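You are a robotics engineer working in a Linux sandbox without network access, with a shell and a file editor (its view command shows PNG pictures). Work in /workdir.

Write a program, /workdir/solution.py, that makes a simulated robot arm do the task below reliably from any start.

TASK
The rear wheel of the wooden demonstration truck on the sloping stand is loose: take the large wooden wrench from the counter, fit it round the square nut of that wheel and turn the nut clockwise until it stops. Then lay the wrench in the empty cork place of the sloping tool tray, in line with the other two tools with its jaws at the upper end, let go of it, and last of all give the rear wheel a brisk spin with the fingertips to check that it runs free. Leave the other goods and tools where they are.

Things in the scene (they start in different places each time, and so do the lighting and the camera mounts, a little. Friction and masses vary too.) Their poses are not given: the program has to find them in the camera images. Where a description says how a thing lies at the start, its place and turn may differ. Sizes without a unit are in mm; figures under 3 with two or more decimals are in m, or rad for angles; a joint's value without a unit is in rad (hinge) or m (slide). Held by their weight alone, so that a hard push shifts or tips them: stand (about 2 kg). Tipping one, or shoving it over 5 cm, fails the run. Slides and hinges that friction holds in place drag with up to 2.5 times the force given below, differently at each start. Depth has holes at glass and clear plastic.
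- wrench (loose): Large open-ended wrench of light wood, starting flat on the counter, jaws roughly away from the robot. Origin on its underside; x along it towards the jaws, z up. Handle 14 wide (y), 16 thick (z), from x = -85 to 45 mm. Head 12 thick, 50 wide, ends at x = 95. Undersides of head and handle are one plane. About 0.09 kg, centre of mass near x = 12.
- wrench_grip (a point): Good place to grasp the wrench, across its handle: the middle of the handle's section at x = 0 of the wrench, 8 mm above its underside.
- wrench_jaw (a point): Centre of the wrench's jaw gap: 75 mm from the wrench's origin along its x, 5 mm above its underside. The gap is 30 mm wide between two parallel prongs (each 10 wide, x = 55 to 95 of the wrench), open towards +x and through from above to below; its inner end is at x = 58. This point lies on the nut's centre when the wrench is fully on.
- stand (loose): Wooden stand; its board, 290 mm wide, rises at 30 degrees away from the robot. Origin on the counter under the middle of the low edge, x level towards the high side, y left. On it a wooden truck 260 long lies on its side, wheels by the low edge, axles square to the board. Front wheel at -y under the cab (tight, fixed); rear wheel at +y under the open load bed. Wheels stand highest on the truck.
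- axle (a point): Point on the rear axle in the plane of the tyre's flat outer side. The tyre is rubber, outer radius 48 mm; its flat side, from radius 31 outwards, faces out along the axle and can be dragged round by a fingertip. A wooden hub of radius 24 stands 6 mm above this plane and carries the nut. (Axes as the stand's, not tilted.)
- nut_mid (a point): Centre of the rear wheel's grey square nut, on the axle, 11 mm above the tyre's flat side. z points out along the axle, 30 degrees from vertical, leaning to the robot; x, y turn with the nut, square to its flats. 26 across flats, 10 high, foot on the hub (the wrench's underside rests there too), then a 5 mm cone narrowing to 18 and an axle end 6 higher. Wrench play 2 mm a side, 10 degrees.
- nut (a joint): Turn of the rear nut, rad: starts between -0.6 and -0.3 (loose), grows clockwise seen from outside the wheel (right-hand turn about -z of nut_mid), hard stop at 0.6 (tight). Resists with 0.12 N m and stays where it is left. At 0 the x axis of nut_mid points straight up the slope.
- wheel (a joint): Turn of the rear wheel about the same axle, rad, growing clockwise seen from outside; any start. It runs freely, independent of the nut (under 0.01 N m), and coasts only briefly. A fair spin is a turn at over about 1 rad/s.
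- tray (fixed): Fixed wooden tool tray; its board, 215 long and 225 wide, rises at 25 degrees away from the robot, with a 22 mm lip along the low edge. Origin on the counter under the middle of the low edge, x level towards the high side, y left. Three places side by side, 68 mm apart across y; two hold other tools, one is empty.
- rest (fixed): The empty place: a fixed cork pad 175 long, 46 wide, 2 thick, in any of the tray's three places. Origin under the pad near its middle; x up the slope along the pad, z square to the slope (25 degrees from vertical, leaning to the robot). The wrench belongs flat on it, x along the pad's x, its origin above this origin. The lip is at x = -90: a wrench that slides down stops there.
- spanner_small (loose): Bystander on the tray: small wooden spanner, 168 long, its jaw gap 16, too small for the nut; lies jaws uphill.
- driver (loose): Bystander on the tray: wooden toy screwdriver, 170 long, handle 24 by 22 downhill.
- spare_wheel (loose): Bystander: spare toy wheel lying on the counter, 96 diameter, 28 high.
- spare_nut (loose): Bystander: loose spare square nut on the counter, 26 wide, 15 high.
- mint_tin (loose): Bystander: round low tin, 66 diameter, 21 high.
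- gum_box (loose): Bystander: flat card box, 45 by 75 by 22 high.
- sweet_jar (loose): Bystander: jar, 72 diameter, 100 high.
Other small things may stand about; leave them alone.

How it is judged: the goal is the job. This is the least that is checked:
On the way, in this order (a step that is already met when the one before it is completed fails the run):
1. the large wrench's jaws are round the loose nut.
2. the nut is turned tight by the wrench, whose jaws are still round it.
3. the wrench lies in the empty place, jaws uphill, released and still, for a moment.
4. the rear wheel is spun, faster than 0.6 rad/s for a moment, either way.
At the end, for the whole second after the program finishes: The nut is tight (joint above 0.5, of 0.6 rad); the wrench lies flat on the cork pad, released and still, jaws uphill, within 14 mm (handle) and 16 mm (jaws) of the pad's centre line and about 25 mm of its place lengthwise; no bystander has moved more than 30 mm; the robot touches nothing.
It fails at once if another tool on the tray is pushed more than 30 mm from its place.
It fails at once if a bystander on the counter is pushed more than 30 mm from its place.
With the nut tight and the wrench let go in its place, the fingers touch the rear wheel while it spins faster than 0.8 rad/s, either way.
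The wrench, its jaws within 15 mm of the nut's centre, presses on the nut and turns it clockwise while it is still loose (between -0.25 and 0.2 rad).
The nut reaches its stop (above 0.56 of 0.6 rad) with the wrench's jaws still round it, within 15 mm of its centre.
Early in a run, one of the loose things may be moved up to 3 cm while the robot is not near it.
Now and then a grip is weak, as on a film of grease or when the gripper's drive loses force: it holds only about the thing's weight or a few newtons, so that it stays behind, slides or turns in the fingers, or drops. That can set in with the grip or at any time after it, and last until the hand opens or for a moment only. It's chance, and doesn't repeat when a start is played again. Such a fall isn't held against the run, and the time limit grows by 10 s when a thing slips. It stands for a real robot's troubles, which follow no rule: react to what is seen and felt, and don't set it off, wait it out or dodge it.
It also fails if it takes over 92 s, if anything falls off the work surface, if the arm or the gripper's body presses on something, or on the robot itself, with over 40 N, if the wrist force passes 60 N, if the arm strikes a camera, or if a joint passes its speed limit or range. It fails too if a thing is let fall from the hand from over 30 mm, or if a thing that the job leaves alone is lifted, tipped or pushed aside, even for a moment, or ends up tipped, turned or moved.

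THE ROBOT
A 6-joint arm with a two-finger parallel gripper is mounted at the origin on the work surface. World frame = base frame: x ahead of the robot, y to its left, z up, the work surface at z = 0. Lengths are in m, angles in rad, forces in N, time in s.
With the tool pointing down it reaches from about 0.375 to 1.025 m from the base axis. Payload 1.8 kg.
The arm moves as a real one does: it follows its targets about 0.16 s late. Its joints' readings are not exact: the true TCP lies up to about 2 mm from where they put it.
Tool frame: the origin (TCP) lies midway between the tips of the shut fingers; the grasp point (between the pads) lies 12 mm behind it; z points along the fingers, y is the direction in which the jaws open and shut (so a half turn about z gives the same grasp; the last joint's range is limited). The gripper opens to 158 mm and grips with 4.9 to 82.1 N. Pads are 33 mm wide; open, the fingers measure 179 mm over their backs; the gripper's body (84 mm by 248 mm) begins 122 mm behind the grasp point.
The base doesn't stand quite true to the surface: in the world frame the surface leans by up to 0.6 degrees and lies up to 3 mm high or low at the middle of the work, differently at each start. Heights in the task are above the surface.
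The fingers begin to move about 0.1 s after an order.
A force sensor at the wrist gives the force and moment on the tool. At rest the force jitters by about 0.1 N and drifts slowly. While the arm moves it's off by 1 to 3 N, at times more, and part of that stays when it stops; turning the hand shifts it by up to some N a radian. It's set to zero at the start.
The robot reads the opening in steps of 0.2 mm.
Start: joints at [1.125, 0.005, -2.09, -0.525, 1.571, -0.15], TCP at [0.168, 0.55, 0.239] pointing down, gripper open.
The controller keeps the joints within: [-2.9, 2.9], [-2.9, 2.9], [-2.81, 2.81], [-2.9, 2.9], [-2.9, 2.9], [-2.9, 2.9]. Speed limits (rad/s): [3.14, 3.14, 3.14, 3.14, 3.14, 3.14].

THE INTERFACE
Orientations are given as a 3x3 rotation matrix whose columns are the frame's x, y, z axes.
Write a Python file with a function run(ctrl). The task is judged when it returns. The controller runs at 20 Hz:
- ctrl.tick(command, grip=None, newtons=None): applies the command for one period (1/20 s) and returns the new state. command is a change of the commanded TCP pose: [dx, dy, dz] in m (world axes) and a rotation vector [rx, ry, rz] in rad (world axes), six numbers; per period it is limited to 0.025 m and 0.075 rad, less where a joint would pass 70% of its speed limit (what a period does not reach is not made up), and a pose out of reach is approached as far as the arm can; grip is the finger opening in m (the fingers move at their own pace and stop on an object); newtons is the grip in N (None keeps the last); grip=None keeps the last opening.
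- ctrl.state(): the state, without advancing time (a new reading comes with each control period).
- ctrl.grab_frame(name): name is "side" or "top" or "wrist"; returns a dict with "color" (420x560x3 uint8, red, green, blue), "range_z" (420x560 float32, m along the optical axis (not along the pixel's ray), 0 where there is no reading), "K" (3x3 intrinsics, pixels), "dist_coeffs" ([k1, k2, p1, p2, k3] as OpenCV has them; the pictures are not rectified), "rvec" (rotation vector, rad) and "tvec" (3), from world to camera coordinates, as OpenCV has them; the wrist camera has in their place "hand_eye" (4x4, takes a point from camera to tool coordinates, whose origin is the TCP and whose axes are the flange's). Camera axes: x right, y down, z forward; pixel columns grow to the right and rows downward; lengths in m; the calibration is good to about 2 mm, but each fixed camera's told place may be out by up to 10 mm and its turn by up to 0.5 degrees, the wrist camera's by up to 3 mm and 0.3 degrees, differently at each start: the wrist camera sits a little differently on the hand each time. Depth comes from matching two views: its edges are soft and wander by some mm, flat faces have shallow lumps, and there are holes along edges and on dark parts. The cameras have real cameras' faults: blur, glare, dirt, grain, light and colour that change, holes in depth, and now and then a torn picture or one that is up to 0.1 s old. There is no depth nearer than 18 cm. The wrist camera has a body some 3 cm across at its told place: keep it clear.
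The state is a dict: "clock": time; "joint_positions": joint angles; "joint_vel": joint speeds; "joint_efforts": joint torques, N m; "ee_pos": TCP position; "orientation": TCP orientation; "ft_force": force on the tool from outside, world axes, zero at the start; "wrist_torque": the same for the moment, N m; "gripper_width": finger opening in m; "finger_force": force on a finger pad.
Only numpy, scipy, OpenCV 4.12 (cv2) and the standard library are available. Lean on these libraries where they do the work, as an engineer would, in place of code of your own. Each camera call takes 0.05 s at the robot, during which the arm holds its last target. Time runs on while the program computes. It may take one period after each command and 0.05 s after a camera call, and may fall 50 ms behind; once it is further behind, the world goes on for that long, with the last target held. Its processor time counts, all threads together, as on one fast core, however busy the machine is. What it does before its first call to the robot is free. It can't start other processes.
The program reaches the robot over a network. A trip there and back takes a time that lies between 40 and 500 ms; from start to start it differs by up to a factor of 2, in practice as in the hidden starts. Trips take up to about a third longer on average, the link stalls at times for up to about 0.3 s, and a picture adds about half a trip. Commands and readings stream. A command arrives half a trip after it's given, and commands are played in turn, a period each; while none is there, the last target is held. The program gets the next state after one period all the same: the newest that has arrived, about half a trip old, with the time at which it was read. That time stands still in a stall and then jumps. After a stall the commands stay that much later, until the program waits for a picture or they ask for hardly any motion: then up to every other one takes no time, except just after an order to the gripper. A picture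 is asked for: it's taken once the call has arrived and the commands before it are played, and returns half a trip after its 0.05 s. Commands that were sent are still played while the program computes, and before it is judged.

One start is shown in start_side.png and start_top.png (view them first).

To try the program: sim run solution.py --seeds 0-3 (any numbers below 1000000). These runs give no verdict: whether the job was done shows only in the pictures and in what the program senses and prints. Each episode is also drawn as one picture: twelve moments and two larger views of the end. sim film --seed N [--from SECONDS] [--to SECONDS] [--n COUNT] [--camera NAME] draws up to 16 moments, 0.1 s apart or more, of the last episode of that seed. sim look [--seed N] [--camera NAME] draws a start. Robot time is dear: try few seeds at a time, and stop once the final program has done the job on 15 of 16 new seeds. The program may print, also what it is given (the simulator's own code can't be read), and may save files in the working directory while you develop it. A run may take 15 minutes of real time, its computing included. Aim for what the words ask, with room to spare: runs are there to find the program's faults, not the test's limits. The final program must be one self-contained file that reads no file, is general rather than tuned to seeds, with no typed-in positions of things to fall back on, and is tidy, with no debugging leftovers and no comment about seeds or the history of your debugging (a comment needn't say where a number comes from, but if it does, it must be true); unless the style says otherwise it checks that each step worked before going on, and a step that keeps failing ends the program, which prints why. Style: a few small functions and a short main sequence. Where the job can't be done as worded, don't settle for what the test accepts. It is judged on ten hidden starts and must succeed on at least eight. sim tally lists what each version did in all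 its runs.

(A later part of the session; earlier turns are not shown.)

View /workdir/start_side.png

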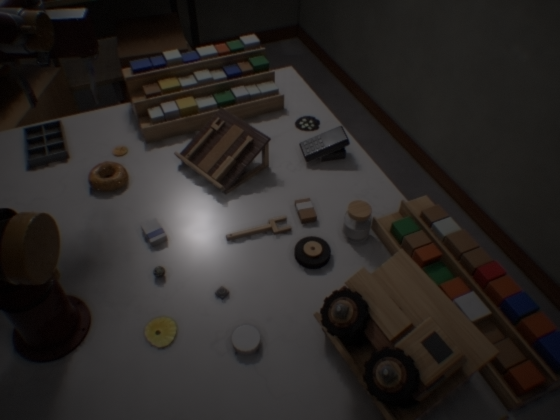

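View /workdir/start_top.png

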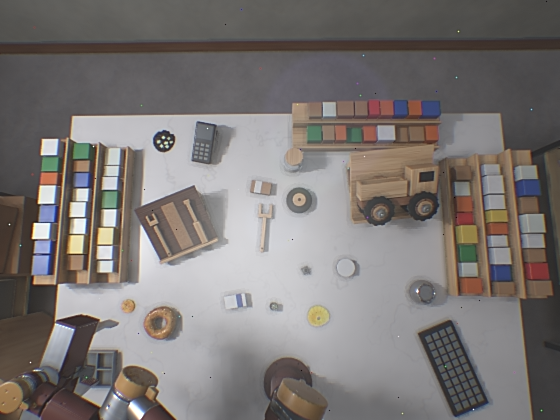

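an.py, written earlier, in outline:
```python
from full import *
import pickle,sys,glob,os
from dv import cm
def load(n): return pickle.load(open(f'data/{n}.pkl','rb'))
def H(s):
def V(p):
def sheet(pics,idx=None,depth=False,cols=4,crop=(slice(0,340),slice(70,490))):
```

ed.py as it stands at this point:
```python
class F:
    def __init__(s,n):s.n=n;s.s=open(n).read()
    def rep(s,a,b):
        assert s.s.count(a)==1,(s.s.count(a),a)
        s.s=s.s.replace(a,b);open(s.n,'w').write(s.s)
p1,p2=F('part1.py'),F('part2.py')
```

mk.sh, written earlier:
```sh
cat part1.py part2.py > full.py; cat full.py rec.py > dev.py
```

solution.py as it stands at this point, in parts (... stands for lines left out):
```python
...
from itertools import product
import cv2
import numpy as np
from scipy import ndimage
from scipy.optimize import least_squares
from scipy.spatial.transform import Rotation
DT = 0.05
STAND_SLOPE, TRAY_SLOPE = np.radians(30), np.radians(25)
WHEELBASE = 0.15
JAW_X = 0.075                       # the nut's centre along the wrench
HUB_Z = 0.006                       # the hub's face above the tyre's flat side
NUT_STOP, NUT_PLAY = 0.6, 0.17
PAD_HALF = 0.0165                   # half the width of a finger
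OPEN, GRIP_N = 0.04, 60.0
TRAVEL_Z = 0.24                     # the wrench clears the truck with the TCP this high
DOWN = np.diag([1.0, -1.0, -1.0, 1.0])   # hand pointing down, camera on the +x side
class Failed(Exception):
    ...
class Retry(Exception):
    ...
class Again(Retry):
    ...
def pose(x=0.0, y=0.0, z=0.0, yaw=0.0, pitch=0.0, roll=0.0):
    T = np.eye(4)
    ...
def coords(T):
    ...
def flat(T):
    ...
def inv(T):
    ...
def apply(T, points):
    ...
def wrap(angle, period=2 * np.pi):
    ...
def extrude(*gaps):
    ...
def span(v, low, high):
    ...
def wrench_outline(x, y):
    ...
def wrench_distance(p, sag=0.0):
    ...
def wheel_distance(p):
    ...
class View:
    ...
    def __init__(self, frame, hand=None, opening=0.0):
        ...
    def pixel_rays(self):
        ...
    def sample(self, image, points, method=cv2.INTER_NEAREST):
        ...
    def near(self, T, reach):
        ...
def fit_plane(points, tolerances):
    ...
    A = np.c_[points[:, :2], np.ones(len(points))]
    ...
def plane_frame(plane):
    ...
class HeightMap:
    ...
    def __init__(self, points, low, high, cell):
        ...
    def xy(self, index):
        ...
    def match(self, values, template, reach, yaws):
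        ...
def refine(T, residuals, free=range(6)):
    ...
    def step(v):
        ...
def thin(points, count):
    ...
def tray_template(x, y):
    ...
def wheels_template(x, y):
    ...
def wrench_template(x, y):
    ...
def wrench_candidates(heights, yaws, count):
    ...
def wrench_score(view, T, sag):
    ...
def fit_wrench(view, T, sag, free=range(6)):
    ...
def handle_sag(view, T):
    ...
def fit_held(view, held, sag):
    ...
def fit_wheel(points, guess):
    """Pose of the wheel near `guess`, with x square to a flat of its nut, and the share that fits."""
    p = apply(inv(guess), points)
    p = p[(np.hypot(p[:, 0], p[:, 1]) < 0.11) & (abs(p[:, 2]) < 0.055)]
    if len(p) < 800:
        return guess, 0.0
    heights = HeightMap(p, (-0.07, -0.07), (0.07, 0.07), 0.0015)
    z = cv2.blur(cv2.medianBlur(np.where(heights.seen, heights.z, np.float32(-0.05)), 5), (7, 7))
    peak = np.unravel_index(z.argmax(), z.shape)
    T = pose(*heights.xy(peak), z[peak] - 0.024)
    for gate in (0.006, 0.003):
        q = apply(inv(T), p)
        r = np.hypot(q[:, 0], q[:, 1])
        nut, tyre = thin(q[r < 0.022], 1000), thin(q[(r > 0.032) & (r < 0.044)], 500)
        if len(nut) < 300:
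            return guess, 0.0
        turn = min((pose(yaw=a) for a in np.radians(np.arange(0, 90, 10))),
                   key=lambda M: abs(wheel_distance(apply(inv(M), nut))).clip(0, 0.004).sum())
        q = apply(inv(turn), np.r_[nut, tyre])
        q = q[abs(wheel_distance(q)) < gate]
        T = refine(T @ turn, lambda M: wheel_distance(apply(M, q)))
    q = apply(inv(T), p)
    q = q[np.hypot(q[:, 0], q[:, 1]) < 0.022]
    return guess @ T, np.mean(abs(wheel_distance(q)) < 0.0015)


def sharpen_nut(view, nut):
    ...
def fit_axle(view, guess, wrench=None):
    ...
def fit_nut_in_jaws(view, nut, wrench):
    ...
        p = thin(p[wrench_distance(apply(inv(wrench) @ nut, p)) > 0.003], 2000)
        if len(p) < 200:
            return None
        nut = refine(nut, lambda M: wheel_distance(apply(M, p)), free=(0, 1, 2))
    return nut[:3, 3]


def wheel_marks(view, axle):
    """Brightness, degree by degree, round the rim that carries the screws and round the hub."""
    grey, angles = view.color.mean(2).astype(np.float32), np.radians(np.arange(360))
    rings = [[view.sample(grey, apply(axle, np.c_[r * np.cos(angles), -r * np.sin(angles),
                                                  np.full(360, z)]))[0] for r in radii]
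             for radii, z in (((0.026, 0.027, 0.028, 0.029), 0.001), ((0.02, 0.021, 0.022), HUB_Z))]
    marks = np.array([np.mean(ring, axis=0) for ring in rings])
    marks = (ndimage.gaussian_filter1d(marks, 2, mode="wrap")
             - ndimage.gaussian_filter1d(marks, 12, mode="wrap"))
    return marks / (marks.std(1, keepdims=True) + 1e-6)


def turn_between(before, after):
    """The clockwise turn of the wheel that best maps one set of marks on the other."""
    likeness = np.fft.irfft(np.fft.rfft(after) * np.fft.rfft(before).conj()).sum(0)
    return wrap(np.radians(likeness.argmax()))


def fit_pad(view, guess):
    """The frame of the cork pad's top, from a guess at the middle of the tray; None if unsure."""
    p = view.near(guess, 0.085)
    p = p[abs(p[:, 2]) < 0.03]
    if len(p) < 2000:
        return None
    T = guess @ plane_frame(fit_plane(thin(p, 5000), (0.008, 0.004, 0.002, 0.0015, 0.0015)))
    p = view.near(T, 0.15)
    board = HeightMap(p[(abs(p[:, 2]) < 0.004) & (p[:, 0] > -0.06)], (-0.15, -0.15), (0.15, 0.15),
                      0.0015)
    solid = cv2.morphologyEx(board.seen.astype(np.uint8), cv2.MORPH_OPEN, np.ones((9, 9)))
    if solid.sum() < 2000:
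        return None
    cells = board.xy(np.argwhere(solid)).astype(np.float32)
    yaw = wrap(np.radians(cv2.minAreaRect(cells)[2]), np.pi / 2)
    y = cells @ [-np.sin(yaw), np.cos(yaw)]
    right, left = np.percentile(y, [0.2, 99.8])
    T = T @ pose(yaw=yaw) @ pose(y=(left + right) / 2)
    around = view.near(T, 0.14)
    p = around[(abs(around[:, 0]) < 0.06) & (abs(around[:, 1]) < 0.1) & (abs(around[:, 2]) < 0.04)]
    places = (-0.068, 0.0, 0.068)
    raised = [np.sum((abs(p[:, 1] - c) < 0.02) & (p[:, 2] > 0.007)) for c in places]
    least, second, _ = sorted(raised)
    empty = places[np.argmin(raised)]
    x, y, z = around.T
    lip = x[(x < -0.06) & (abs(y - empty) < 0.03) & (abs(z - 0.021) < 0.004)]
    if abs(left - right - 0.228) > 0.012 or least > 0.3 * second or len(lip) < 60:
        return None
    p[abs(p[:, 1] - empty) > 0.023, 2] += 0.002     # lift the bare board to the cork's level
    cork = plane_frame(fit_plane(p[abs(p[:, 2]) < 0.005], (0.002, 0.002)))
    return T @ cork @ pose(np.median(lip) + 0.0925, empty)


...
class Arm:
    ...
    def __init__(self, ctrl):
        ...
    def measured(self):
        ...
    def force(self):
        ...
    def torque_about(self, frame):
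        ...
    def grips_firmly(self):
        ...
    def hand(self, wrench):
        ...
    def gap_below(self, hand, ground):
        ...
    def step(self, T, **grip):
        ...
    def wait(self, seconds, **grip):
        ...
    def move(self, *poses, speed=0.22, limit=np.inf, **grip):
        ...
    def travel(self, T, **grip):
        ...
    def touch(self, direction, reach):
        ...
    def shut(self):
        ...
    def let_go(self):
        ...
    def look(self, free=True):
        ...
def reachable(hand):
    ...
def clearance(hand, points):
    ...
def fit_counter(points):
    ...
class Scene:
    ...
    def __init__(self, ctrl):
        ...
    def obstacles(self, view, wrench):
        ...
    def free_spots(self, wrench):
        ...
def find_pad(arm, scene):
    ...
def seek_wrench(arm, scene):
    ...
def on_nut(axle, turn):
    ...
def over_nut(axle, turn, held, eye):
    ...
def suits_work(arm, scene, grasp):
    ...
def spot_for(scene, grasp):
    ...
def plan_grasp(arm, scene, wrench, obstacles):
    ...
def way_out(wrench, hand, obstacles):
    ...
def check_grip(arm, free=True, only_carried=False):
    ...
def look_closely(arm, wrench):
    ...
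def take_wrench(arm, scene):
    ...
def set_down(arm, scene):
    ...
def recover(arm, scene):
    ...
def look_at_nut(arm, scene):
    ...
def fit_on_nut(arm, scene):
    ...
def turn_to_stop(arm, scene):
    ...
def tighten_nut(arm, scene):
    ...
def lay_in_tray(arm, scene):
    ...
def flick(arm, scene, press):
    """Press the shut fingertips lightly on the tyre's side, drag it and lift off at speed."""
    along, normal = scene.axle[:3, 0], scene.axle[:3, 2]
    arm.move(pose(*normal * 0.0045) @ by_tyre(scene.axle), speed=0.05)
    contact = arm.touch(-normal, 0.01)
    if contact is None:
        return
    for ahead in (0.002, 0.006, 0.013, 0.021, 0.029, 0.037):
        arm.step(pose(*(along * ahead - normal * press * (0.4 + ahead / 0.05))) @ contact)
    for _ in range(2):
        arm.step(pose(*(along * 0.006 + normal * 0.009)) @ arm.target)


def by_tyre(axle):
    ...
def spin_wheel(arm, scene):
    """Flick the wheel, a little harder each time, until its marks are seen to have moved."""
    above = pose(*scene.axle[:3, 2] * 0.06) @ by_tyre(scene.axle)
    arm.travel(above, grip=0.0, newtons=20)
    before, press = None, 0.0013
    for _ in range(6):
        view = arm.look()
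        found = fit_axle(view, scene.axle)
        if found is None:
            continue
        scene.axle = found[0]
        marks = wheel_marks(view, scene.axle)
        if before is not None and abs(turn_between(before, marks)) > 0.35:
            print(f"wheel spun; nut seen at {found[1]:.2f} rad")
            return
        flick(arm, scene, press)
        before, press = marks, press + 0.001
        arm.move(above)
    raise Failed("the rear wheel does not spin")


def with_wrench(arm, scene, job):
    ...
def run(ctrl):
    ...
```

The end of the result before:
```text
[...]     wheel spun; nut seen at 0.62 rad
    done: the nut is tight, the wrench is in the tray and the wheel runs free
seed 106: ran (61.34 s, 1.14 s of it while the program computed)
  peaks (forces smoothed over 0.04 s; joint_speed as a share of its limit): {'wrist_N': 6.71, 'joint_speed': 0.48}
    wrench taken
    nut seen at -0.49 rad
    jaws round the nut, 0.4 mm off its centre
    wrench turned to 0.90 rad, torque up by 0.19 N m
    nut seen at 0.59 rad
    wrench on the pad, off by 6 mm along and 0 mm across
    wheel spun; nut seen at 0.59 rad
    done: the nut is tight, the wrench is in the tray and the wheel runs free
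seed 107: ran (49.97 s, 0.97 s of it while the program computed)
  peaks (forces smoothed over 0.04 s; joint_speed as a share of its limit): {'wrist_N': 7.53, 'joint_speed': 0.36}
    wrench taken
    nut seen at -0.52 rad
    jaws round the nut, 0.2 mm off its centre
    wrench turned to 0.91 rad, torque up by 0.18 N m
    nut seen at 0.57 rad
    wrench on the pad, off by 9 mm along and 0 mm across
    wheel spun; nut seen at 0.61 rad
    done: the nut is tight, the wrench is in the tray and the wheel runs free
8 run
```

```bash
cd /workdir; ls -t pics | head -8; cp pics/$(ls -t pics | grep _106.png | head -1) m2.png; sim run dev.py --seeds 106 | tail -4; python3 -c "
from an import *
pics,log,out=pickle.load(open(max(glob.glob('data/r*.pkl'),key=os.path.getmtime),'rb'))
for p in pics:print(p[2]['clock'],p[3],abs(p[2]['joint_vel']).max().round(4),p[2]['ee_pos'])
print(out)"
```

View /workdir/m2.png

```text
film_43_107.png
film_43_106.png
film_43_105.png
film_43_104.png
film_43_103.png
film_43_102.png
film_43_101.png
film_43_100.png
    [46.7] done: the nut is tight, the wrench is in the tray and the wheel runs free
    r18791128 maxq [1.12 0.5  2.73 1.44 1.97 1.17]
seed 106 drawn, picture: /workdir/pics/film_44_106.png
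1 run
0.2833 0 0.0022 [0.167 0.548 0.237]
3.7583 54 0.0019 [0.375 0.244 0.142]
6.4667 101 0.0019 [0.382 0.066 0.24 ]
8.7167 137 0.004 [0.428 0.046 0.041]
11.9583 195 0.0025 [0.428 0.046 0.027]
15.5417 260 0.0054 [ 0.447 -0.262  0.174]
18.4333 310 0.0014 [ 0.5   -0.264  0.134]
28.4667 503 0.0045 [ 0.458 -0.178  0.168]
32.4 573 0.0036 [0.469 0.259 0.106]
36.0833 641 0.0046 [0.457 0.257 0.135]
39.9333 710 0.0028 [ 0.497 -0.192  0.191]
46.6083 836 0.0059 [ 0.498 -0.192  0.191]
[(195, 'wrench taken'), (260, 'nut seen at -0.49 rad'), (310, 'jaws round the nut, 0.1 mm off its centre'), (440, 'wrench turned to 0.89 rad, torque up by 0.17 N m'), (503, 'nut seen at 0.62 rad'), (641, 'wrench on the pad, off by 6 mm along and 0 mm across'), (836, 'wheel spun; nut seen at 0.60 rad'), (836, 'done: the nut is tight, the wrench is in the tray and the wheel runs free')]
```

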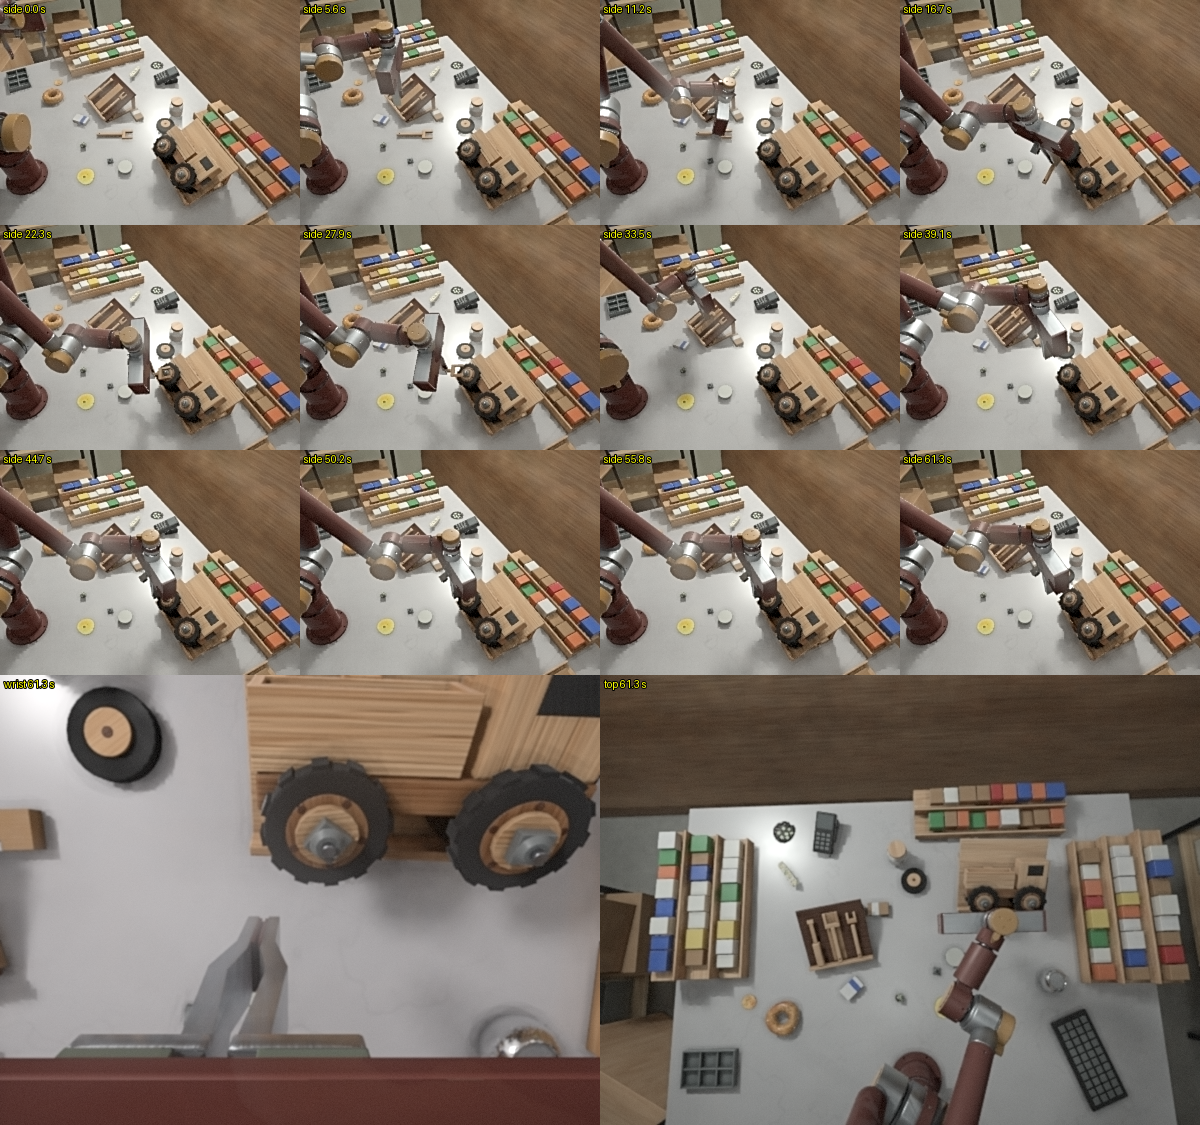

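```bash
cd /workdir; cat > t6.py <<'E'
from an import *
for fn in sorted(glob.glob('data/r*.pkl'))[1:]:
    pics,log,out=pickle.load(open(fn,'rb'));M=[]
    for p in pics[1:]:
        if p[2]['gripper_width']>.005:continue
        v=V(p);g=v.hand@inv(pose(z=.058)@by_tyre(np.eye(4)));r=fit_axle(v,g)
        if r:M.append(wheel_marks(v,r[0]))
    if len(M)>1:
        l=np.fft.irfft(np.fft.rfft(M[1])*np.fft.rfft(M[0]).conj())/360;s=l.sum(0);k=l[0].argmax()%72
        print(fn[5:-4],len(M),round(np.degrees(turn_between(M[0],M[1]))),'aliases',[(int(k+72*j),float(l[0,k+72*j].round(2)),float(l[1,k+72*j].round(2))) for j in range(5)],'zero',l[:,0])
E
python3 t6.py; sim film --seed 104 --from 48 --to 69 --n 16 --camera wrist
```

```text
r17557701 2 45 aliases [(45, 0.9100000262260437, 0.4399999976158142), (117, 0.75, 0.0), (189, 0.6700000166893005, -0.10000000149011612), (261, 0.699999988079071, 0.0), (333, 0.8700000047683716, -0.009999999776482582)] zero [0.091 0.451]
r17826497 5 43 aliases [(43, 0.8100000023841858, 0.3499999940395355), (115, 0.6600000262260437, -0.12999999523162842), (187, 0.5, 0.07000000029802322), (259, 0.6200000047683716, -0.029999999329447746), (331, 0.699999988079071, -0.17000000178813934)] zero [0.058 0.06 ]
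r17827135 3 56 aliases [(56, 0.7599999904632568, 0.3799999952316284), (128, 0.6399999856948853, -0.23000000417232513), (200, 0.5600000023841858, -0.17000000178813934), (272, 0.6800000071525574, 0.029999999329447746), (344, 0.699999988079071, -0.23000000417232513)] zero [-0.369  0.345]
r17828815 2 54 aliases [(54, 0.9300000071525574, 0.4699999988079071), (126, 0.9200000166893005, -0.17000000178813934), (198, 0.8899999856948853, 0.20999999344348907), (270, 0.9100000262260437, 0.15000000596046448), (342, 0.9300000071525574, -0.1899999976158142)] zero [-0.396  0.46 ]
r17911818 2 58 aliases [(59, 0.8199999928474426, 0.17000000178813934), (131, 0.5, 0.05999999865889549), (203, 0.4300000071525574, 0.05999999865889549), (275, 0.5, -0.10000000149011612), (347, 0.6899999976158142, 0.029999999329447746)] zero [-0.26   0.422]
r17915271 2 -156 aliases [(59, 0.8299999833106995, 0.12999999523162842), (131, 0.6899999976158142, -0.41999998688697815), (203, 0.699999988079071, 0.28999999165534973), (275, 0.7599999904632568, 0.029999999329447746), (347, 0.8299999833106995, -0.09000000357627869)] zero [-0.18   0.745]
r17915703 2 51 aliases [(52, 0.8700000047683716, 0.14000000059604645), (124, 0.7200000286102295, -0.09000000357627869), (196, 0.6499999761581421, -0.019999999552965164), (268, 0.7099999785423279, 0.029999999329447746), (340, 0.7699999809265137, -0.15000000596046448)] zero [-0.216  0.501]
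r17916829 2 58 aliases [(58, 0.7699999809265137, 0.5), (130, 0.6399999856948853, 0.07999999821186066), (202, 0.550000011920929, 0.15000000596046448), (274, 0.6399999856948853, 0.12999999523162842), (346, 0.7400000095367432, -0.12999999523162842)] zero [-0.407  0.479]
r17956805 2 59 aliases [(59, 0.8999999761581421, 0.6200000047683716), (131, 0.8500000238418579, 0.07000000029802322), (203, 0.8700000047683716, -0.029999999329447746), (275, 0.8700000047683716, -0.46000000834465027), (347, 0.8600000143051147, -0.07000000029802322)] zero [-0.463  0.278]
r17960698 2 54 aliases [(55, 0.8500000238418579, 0.4300000071525574), (127, 0.8600000143051147, -0.09000000357627869), (199, 0.8399999737739563, 0.1899999976158142), (271, 0.8999999761581421, -0.10999999940395355), (343, 0.9200000166893005, -0.03999999910593033)] zero [-0.409  0.419]
r18120571 2 54 aliases [(55, 0.8399999737739563, 0.44999998807907104), (127, 0.6000000238418579, -0.14000000059604645), (199, 0.5400000214576721, -0.1599999964237213), (271, 0.7099999785423279, 0.019999999552965164), (343, 0.8799999952316284, -0.25)] zero [-0.431  0.381]
r18171573 2 62 aliases [(62, 0.7900000214576721, 0.6499999761581421), (134, 0.7799999713897705, 0.10000000149011612), (206, 0.7200000286102295, 0.10999999940395355), (278, 0.8299999833106995, 0.17000000178813934), (350, 0.8600000143051147, 0.03999999910593033)] zero [-0.276  0.233]
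r18220077 2 55 aliases [(55, 0.8799999952316284, 0.44999998807907104), (127, 0.8100000023841858, 0.029999999329447746), (199, 0.7900000214576721, 0.009999999776482582), (271, 0.8500000238418579, -0.25), (343, 0.8899999856948853, -0.23999999463558197)] zero [-0.354  0.447]
r18278153 2 59 aliases [(58, 0.7799999713897705, 0.41999998688697815), (130, 0.7300000190734863, -0.09000000357627869), (202, 0.7300000190734863, -0.15000000596046448), (274, 0.7900000214576721, 0.07999999821186066), (346, 0.8700000047683716, 0.12999999523162842)] zero [-0.489 -0.017]
r18386135 2 52 aliases [(52, 0.8999999761581421, 0.44999998807907104), (124, 0.8100000023841858, 0.03999999910593033), (196, 0.7300000190734863, -0.03999999910593033), (268, 0.7799999713897705, -0.009999999776482582), (340, 0.8899999856948853, -0.4000000059604645)] zero [-0.147  0.258]
r18567231 2 52 aliases [(52, 0.6700000166893005, 0.3799999952316284), (124, 0.4000000059604645, -0.17000000178813934), (196, 0.5899999737739563, -0.05999999865889549), (268, 0.5699999928474426, -0.03999999910593033), (340, 0.6299999952316284, -0.12999999523162842)] zero [-0.017  0.439]
r18791128 2 61 aliases [(62, 0.8799999952316284, 0.11999999731779099), (134, 0.7400000095367432, -0.11999999731779099), (206, 0.6600000262260437, -0.05999999865889549), (278, 0.7200000286102295, -0.009999999776482582), (350, 0.8600000143051147, 0.14000000059604645)] zero [-0.181  0.422]
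picture: /workdir/pics/part_2_104.png
```

```bash
cd /workdir; python3 - <<'E'
from ed import *
a=p1.s.index('def wheel_marks(');b=p1.s.index('def fit_pad(')
p1.rep(p1.s[a:b],'''def wheel_marks(view, axle):
    """Brightness, degree by degree and clockwise, round the rim that carries five screws."""
    grey, angles = view.color.mean(2).astype(np.float32), np.radians(np.arange(360))
    rings = [np.c_[r * np.cos(angles), -r * np.sin(angles), np.full(360, 0.001)]
             for r in (0.026, 0.027, 0.028, 0.029)]
    marks = np.mean([view.sample(grey, apply(axle, ring))[0] for ring in rings], axis=0)
    return (ndimage.gaussian_filter1d(marks, 2, mode="wrap")
            - ndimage.gaussian_filter1d(marks, 12, mode="wrap"))


def degrees_turned(before, after):
    """The wheel's clockwise turn between two sets of marks, which repeat every 72 degrees."""
    likeness = np.fft.irfft(np.fft.rfft(after) * np.fft.rfft(before).conj())
    return likeness.reshape(5, 72).sum(0).argmax()


''')
p1.rep('"""Pose of the wheel near `guess`, with x square to a flat of its nut, and the share that fits."""','"""Pose of the wheel near `guess`, x square to a flat of its nut, and the share that fits."""')
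p2.rep('''        if before is not None and abs(turn_between(before, marks)) > 0.35:
            print(f"wheel spun; nut seen at {found[1]:.2f} rad")''','''        turn = 0 if before is None else degrees_turned(before, marks)
        if 15 < turn < 68:
            print(f"wheel spun by {turn} degrees; nut seen at {found[1]:.2f} rad")''')
p2.rep("0.021, 0.029, 0.037)","0.021, 0.028, 0.035)")
E
sh mk.sh; cp full.py solution.py; python3 - <<'E'
from an import *
for fn in sorted(glob.glob('data/r*.pkl'))[1:]:
    pics,log,out=pickle.load(open(fn,'rb'));M=[]
    for p in pics[1:]:
        if p[2]['gripper_width']>.005:continue
        v=V(p);r=fit_axle(v,v.hand@inv(pose(z=.058)@by_tyre(np.eye(4))))
        if r:M.append(wheel_marks(v,r[0]))
    print([int(degrees_turned(a,b)) for a,b in zip(M,M[1:])],end=' ')
E
echo; sim run solution.py --seeds 200-207 > f1.txt;  grep -v -e printed -e drawn f1.txt
```

```text
[45] [43, 0, 0, 0] [56, 0] [54] [59] [59] [52] [58] [59] [55] [55] [62] [55] [58] [] [52] [] [] [] [51] [62] 
seed 200: ran (45.5 s, 0.97 s of it while the program computed)
  peaks (forces smoothed over 0.04 s; joint_speed as a share of its limit): {'wrist_N': 7.65, 'joint_speed': 0.42}
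    wrench taken
    nut seen at -0.36 rad
    jaws round the nut, 0.7 mm off its centre
    wrench turned to 0.91 rad, torque up by 0.18 N m
    nut seen at 0.60 rad
    wrench on the pad, off by 7 mm along and 0 mm across
    wheel spun by 59 degrees; nut seen at 0.61 rad
    done: the nut is tight, the wrench is in the tray and the wheel runs free
seed 201: ran (46.48 s, 0.82 s of it while the program computed)
  peaks (forces smoothed over 0.04 s; joint_speed as a share of its limit): {'wrist_N': 8.14, 'joint_speed': 0.46}
    wrench taken
    nut seen at -0.53 rad
    jaws round the nut, 0.3 mm off its centre
    wrench turned to 0.86 rad, torque up by 0.17 N m
    nut seen at 0.61 rad
    wrench on the pad, off by 5 mm along and 0 mm across
    wheel spun by 55 degrees; nut seen at 0.57 rad
    done: the nut is tight, the wrench is in the tray and the wheel runs free
seed 202: ran (47.97 s, 1.07 s of it while the program computed)
  peaks (forces smoothed over 0.04 s; joint_speed as a share of its limit): {'wrist_N': 8.67, 'joint_speed': 0.51}
    wrench taken
    nut seen at -0.57 rad
    jaws round the nut, 0.0 mm off its centre
    wrench turned to 0.88 rad, torque up by 0.17 N m
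    nut seen at 0.61 rad
    wrench on the pad, off by 6 mm along and 0 mm across
    wheel spun by 45 degrees; nut seen at 0.59 rad
    done: the nut is tight, the wrench is in the tray and the wheel runs free
seed 203: ran (47.18 s, 0.94 s of it while the program computed)
  peaks (forces smoothed over 0.04 s; joint_speed as a share of its limit): {'wrist_N': 6.47, 'joint_speed': 0.37}
    wrench taken
    nut seen at -0.41 rad
    jaws round the nut, 0.7 mm off its centre
    wrench turned to 0.88 rad, torque up by 0.19 N m
    nut seen at 0.61 rad
    wrench on the pad, off by 8 mm along and 0 mm across
    wheel spun by 52 degrees; nut seen at 0.63 rad
    done: the nut is tight, the wrench is in the tray and the wheel runs free
seed 204: ran (48.54 s, 1.0 s of it while the program computed)
  peaks (forces smoothed over 0.04 s; joint_speed as a share of its limit): {'wrist_N': 7.41, 'joint_speed': 0.38}
    wrench taken
    nut seen at -0.39 rad
    jaws round the nut, 0.5 mm off its centre
    wrench turned to 0.88 rad, torque up by 0.17 N m
    nut seen at 0.60 rad
    wrench on the pad, off by 5 mm along and 0 mm across
    wheel spun by 24 degrees; nut seen at 0.63 rad
    done: the nut is tight, the wrench is in the tray and the wheel runs free
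seed 205: ran (49.98 s, 1.12 s of it while the program computed)
  peaks (forces smoothed over 0.04 s; joint_speed as a share of its limit): {'wrist_N': 6.16, 'joint_speed': 0.32}
    wrench taken
    nut seen at -0.33 rad
    jaws round the nut, 0.4 mm off its centre
    wrench turned to 0.90 rad, torque up by 0.21 N m
    nut seen at 0.61 rad
    wrench on the pad, off by 7 mm along and 2 mm across
    wheel spun by 53 degrees; nut seen at 0.61 rad
    done: the nut is tight, the wrench is in the tray and the wheel runs free
seed 206: ran (45.99 s, 1.01 s of it while the program computed)
  peaks (forces smoothed over 0.04 s; joint_speed as a share of its limit): {'wrist_N': 7.5, 'joint_speed': 0.36}
    wrench taken
    nut seen at -0.37 rad
    jaws round the nut, 0.5 mm off its centre
    wrench turned to 0.90 rad, torque up by 0.18 N m
    nut seen at 0.60 rad
    wrench on the pad, off by 7 mm along and 0 mm across
    wheel spun by 58 degrees; nut seen at 0.57 rad
    done: the nut is tight, the wrench is in the tray and the wheel runs free
seed 207: ran (47.64 s, 1.04 s of it while the program computed)
  peaks (forces smoothed over 0.04 s; joint_speed as a share of its limit): {'wrist_N': 7.02, 'joint_speed': 0.43}
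    wrench taken
    nut seen at -0.53 rad
    jaws round the nut, 0.2 mm off its centre
    wrench turned to 0.89 rad, torque up by 0.18 N m
    nut seen at 0.59 rad
    wrench on the pad, off by 6 mm along and 0 mm across
    wheel spun by 52 degrees; nut seen at 0.59 rad
    done: the nut is tight, the wrench is in the tray and the wheel runs free
8 run
```

```bash
cd /workdir; sim run solution.py --seeds 208-215 > f2.txt;  grep -v -e printed -e drawn f2.txt; python3 -c "
import cv2,re,numpy as np
fs=re.findall(r'picture: (\S+)',open('f1.txt').read()+open('f2.txt').read())
ims=[cv2.imread(f)[675+110:675+340,600+130:600+530] for f in fs]
cv2.imwrite('m.png',cv2.resize(np.vstack([np.hstack(ims[i:i+4]) for i in range(0,16,4)]),None,fx=1.25,fy=1.25,interpolation=cv2.INTER_CUBIC))"
```

View /workdir/m.png

```text
seed 208: ran (50.12 s, 1.02 s of it while the program computed)
  peaks (forces smoothed over 0.04 s; joint_speed as a share of its limit): {'wrist_N': 9.95, 'joint_speed': 0.32}
    wrench taken
    nut seen at -0.34 rad
    jaws round the nut, 1.2 mm off its centre
    wrench turned to 0.90 rad, torque up by 0.17 N m
    nut seen at 0.58 rad
    wrench on the pad, off by 5 mm along and 1 mm across
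    wheel spun by 50 degrees; nut seen at 0.58 rad
    done: the nut is tight, the wrench is in the tray and the wheel runs free
seed 209: ran (49.51 s, 0.99 s of it while the program computed)
  peaks (forces smoothed over 0.04 s; joint_speed as a share of its limit): {'wrist_N': 5.81, 'joint_speed': 0.39}
    wrench taken
    nut seen at -0.50 rad
    jaws round the nut, 0.1 mm off its centre
    wrench turned to 0.90 rad, torque up by 0.20 N m
    nut seen at 0.61 rad
    wrench on the pad, off by 6 mm along and 0 mm across
    wheel spun by 54 degrees; nut seen at 0.57 rad
    done: the nut is tight, the wrench is in the tray and the wheel runs free
seed 210: ran (46.14 s, 1.18 s of it while the program computed)
  peaks (forces smoothed over 0.04 s; joint_speed as a share of its limit): {'wrist_N': 8.0, 'joint_speed': 0.37}
    /workdir/solution.py:137: RuntimeWarning: overflow encountered in cast
      return cv2.remap(image, uv.astype(np.float32), None, method)[:, 0], p[:, 2]
    wrench taken
    nut seen at -0.29 rad
    jaws round the nut, 0.6 mm off its centre
    wrench turned to 0.86 rad, torque up by 0.17 N m
    nut seen at 0.59 rad
    wrench on the pad, off by 6 mm along and 0 mm across
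    wheel spun by 52 degrees; nut seen at 0.60 rad
    done: the nut is tight, the wrench is in the tray and the wheel runs free
seed 211: ran (47.66 s, 1.07 s of it while the program computed)
  peaks (forces smoothed over 0.04 s; joint_speed as a share of its limit): {'wrist_N': 6.16, 'joint_speed': 0.35}
    wrench taken
    nut seen at -0.47 rad
    jaws round the nut, 0.1 mm off its centre
    wrench turned to 0.89 rad, torque up by 0.20 N m
    nut seen at 0.62 rad
    wrench on the pad, off by 8 mm along and 1 mm across
    wheel spun by 56 degrees; nut seen at 0.56 rad
    done: the nut is tight, the wrench is in the tray and the wheel runs free
seed 212: ran (49.35 s, 1.12 s of it while the program computed)
  peaks (forces smoothed over 0.04 s; joint_speed as a share of its limit): {'wrist_N': 7.67, 'joint_speed': 0.53}
    wrench taken
    nut seen at -0.35 rad
    jaws round the nut, 0.2 mm off its centre
    wrench turned to 0.88 rad, torque up by 0.18 N m
    nut seen at 0.59 rad
    wrench on the pad, off by 6 mm along and 0 mm across
    wheel spun by 52 degrees; nut seen at 0.59 rad
    done: the nut is tight, the wrench is in the tray and the wheel runs free
seed 213: ran (48.52 s, 1.14 s of it while the program computed)
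  peaks (forces smoothed over 0.04 s; joint_speed as a share of its limit): {'wrist_N': 7.9, 'joint_speed': 0.31}
    wrench taken
    nut seen at -0.54 rad
    jaws round the nut, 1.0 mm off its centre
    wrench turned to 0.91 rad, torque up by 0.16 N m
    nut seen at 0.60 rad
    wrench on the pad, off by 6 mm along and 0 mm across
    wheel spun by 51 degrees; nut seen at 0.62 rad
    done: the nut is tight, the wrench is in the tray and the wheel runs free
seed 214: ran (60.65 s, 1.2 s of it while the program computed)
  peaks (forces smoothed over 0.04 s; joint_speed as a share of its limit): {'wrist_N': 9.9, 'joint_speed': 0.51}
    the wrench must be moved to where it can be grasped better
    wrench taken
    nut seen at -0.52 rad
    jaws round the nut, 1.1 mm off its centre
    wrench turned to 0.88 rad, torque up by 0.19 N m
    nut seen at 0.61 rad
    wrench on the pad, off by 8 mm along and 0 mm across
    wheel spun by 45 degrees; nut seen at 0.60 rad
    done: the nut is tight, the wrench is in the tray and the wheel runs free
seed 215: ran (46.68 s, 1.04 s of it while the program computed)
  peaks (forces smoothed over 0.04 s; joint_speed as a share of its limit): {'wrist_N': 9.66, 'joint_speed': 0.51}
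    wrench taken
    nut seen at -0.51 rad
    jaws round the nut, 0.1 mm off its centre
    wrench turned to 0.88 rad, torque up by 0.16 N m
    nut seen at 0.58 rad
    wrench on the pad, off by 7 mm along and 0 mm across
    wheel spun by 45 degrees; nut seen at 0.59 rad
    done: the nut is tight, the wrench is in the tray and the wheel runs free
8 run
```

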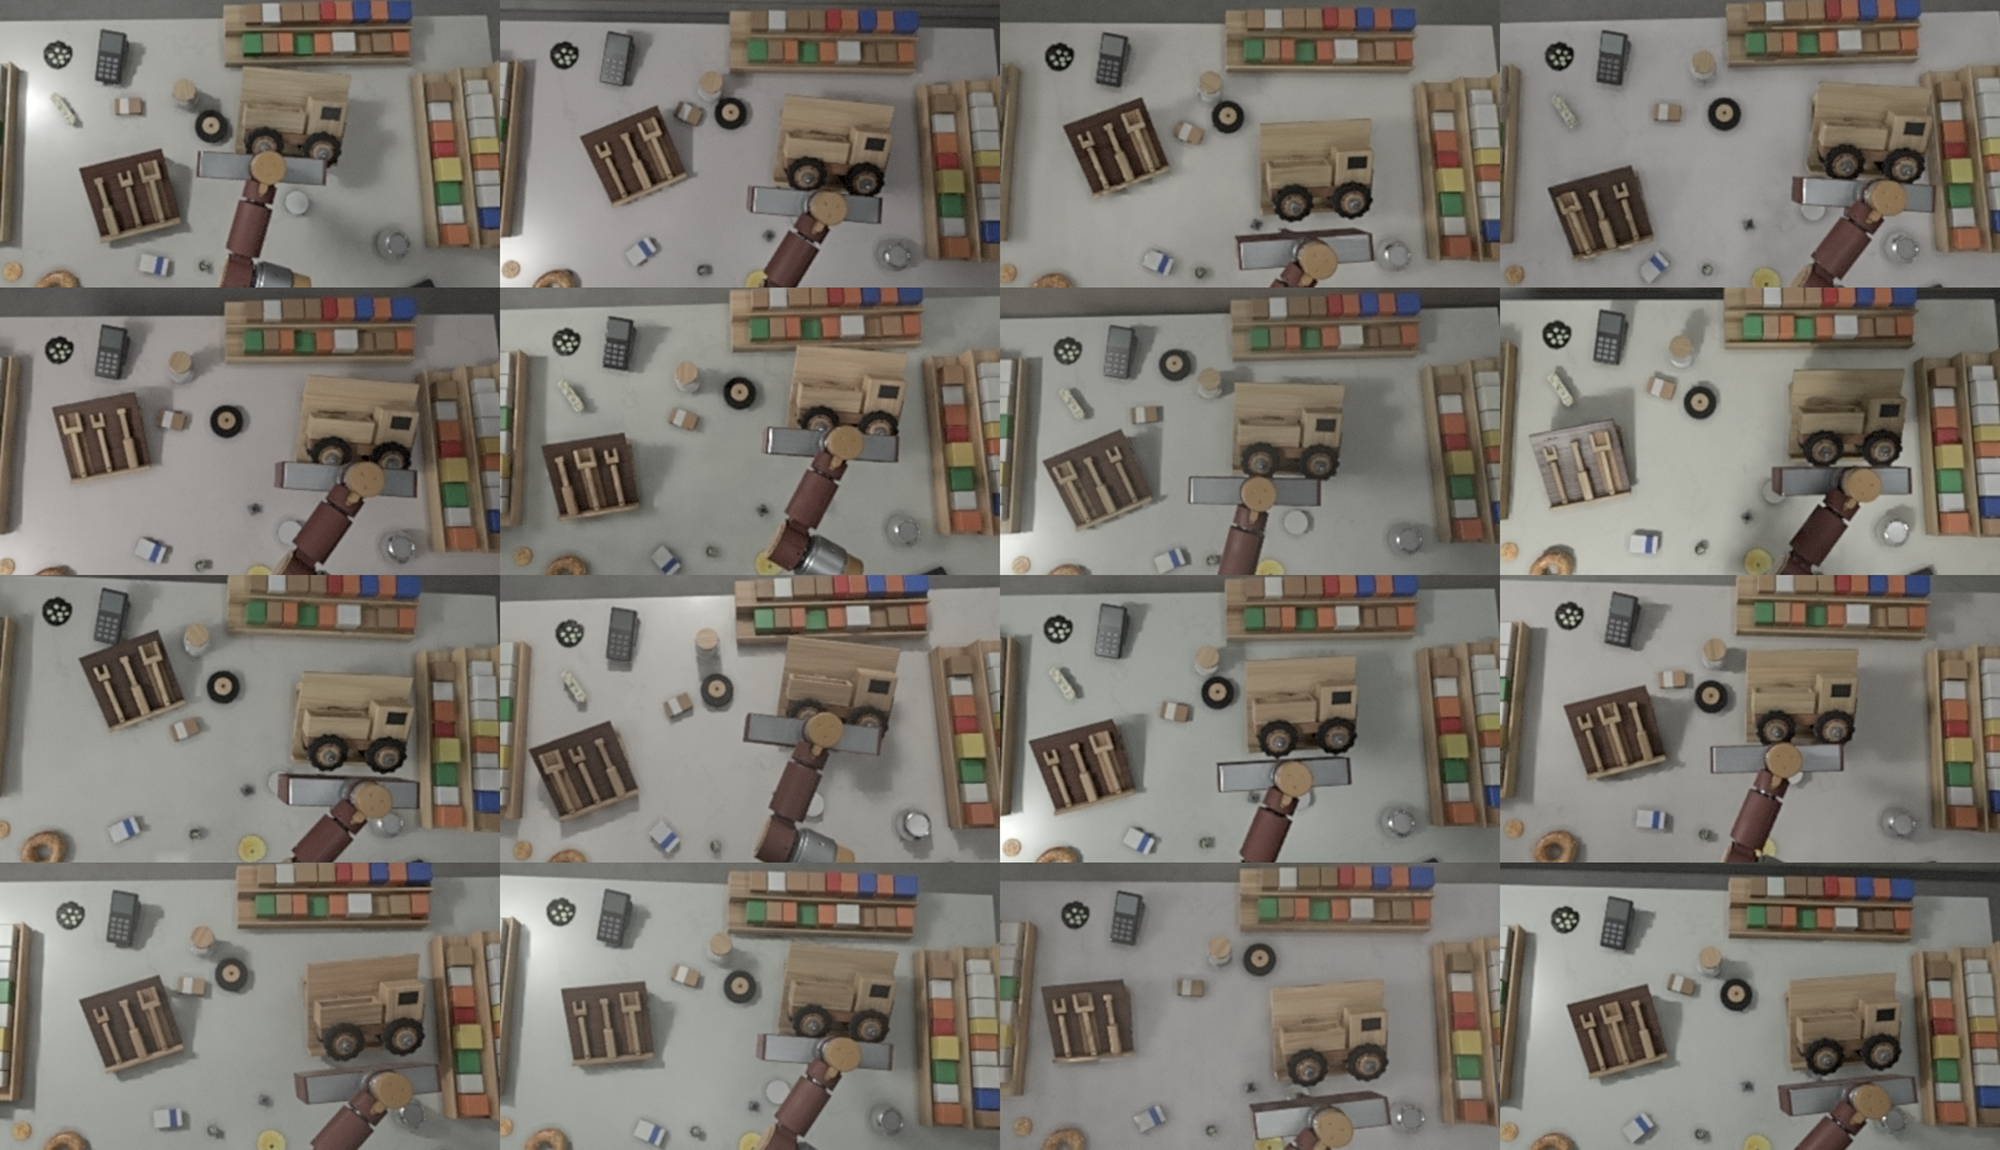

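```bash
cd /workdir; cmp full.py solution.py && python3 -c "
from an import *
pics,log,out=load('r18567231')
class C:
    def grab_frame(s,n):return pics[0][1]
sc=Scene(C());v=V(pics[9]);W,s=fit_wrench(v,pose(.488,-.211,0,-.658),0.)
ob=sc.obstacles(v,W);sh=way_out(W,W@pose(-.02,0,.008,pitch=.26)@DOWN,ob);print('way out',None if sh is None else sh[:3,3])
class A:
    sag=0.
    def look(s):return V(pics[10])
T,sag=look_closely(A(),W);print(sag,coords(T),'counter z',apply(fit_counter(V(pics[10]).points),T[:3,3]*[1,1,0])[2])
"; sim tally | tail -6; grep -n -i -e dbg -e seed -e 'open(' solution.py; head -12 solution.py
```

```text
way out [-0.04  0.    0.02]
the wrench lies upside down, and is used as it lies
0.004 [ 0.49  -0.209 -0.001 -0.663 -0.     0.007] counter z -0.0008712234625721589
version 15, dev_a.py: 1 runs, on seeds 15; peak wrist force 4 N, highest fall 60 mm, largest shift of a thing to be left alone 3 mm
version 16, dev_b.py: 1 runs, on seeds 16; peak wrist force 5 N, highest fall 7 mm, largest shift of a thing to be left alone 0 mm
version 17, dev_c.py: 1 runs, on seeds 17; peak wrist force 12 N, highest fall 93 mm, largest shift of a thing to be left alone 0 mm
version 18, solution.py: 8 runs, on seeds 100-107; peak wrist force 10 N, highest fall 1 mm, largest shift of a thing to be left alone 0 mm
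version 19, dev.py: 1 runs, on seeds 106; peak wrist force 7 N, highest fall 0 mm, largest shift of a thing to be left alone 0 mm
version 20, solution.py as it stands: 16 runs, on seeds 200-215; peak wrist force 10 N, highest fall 1 mm, largest shift of a thing to be left alone 0 mm
"""Tighten the truck's rear wheel nut, lay the wrench in the tray and spin the wheel.

Poses are 4x4 matrices, lengths are in m. The top camera finds things roughly; the wrist
camera's depth is then fitted to their known shapes.
"""
from itertools import product

import cv2
import numpy as np
from scipy import ndimage
from scipy.optimize import least_squares
from scipy.spatial.transform import Rotation
```

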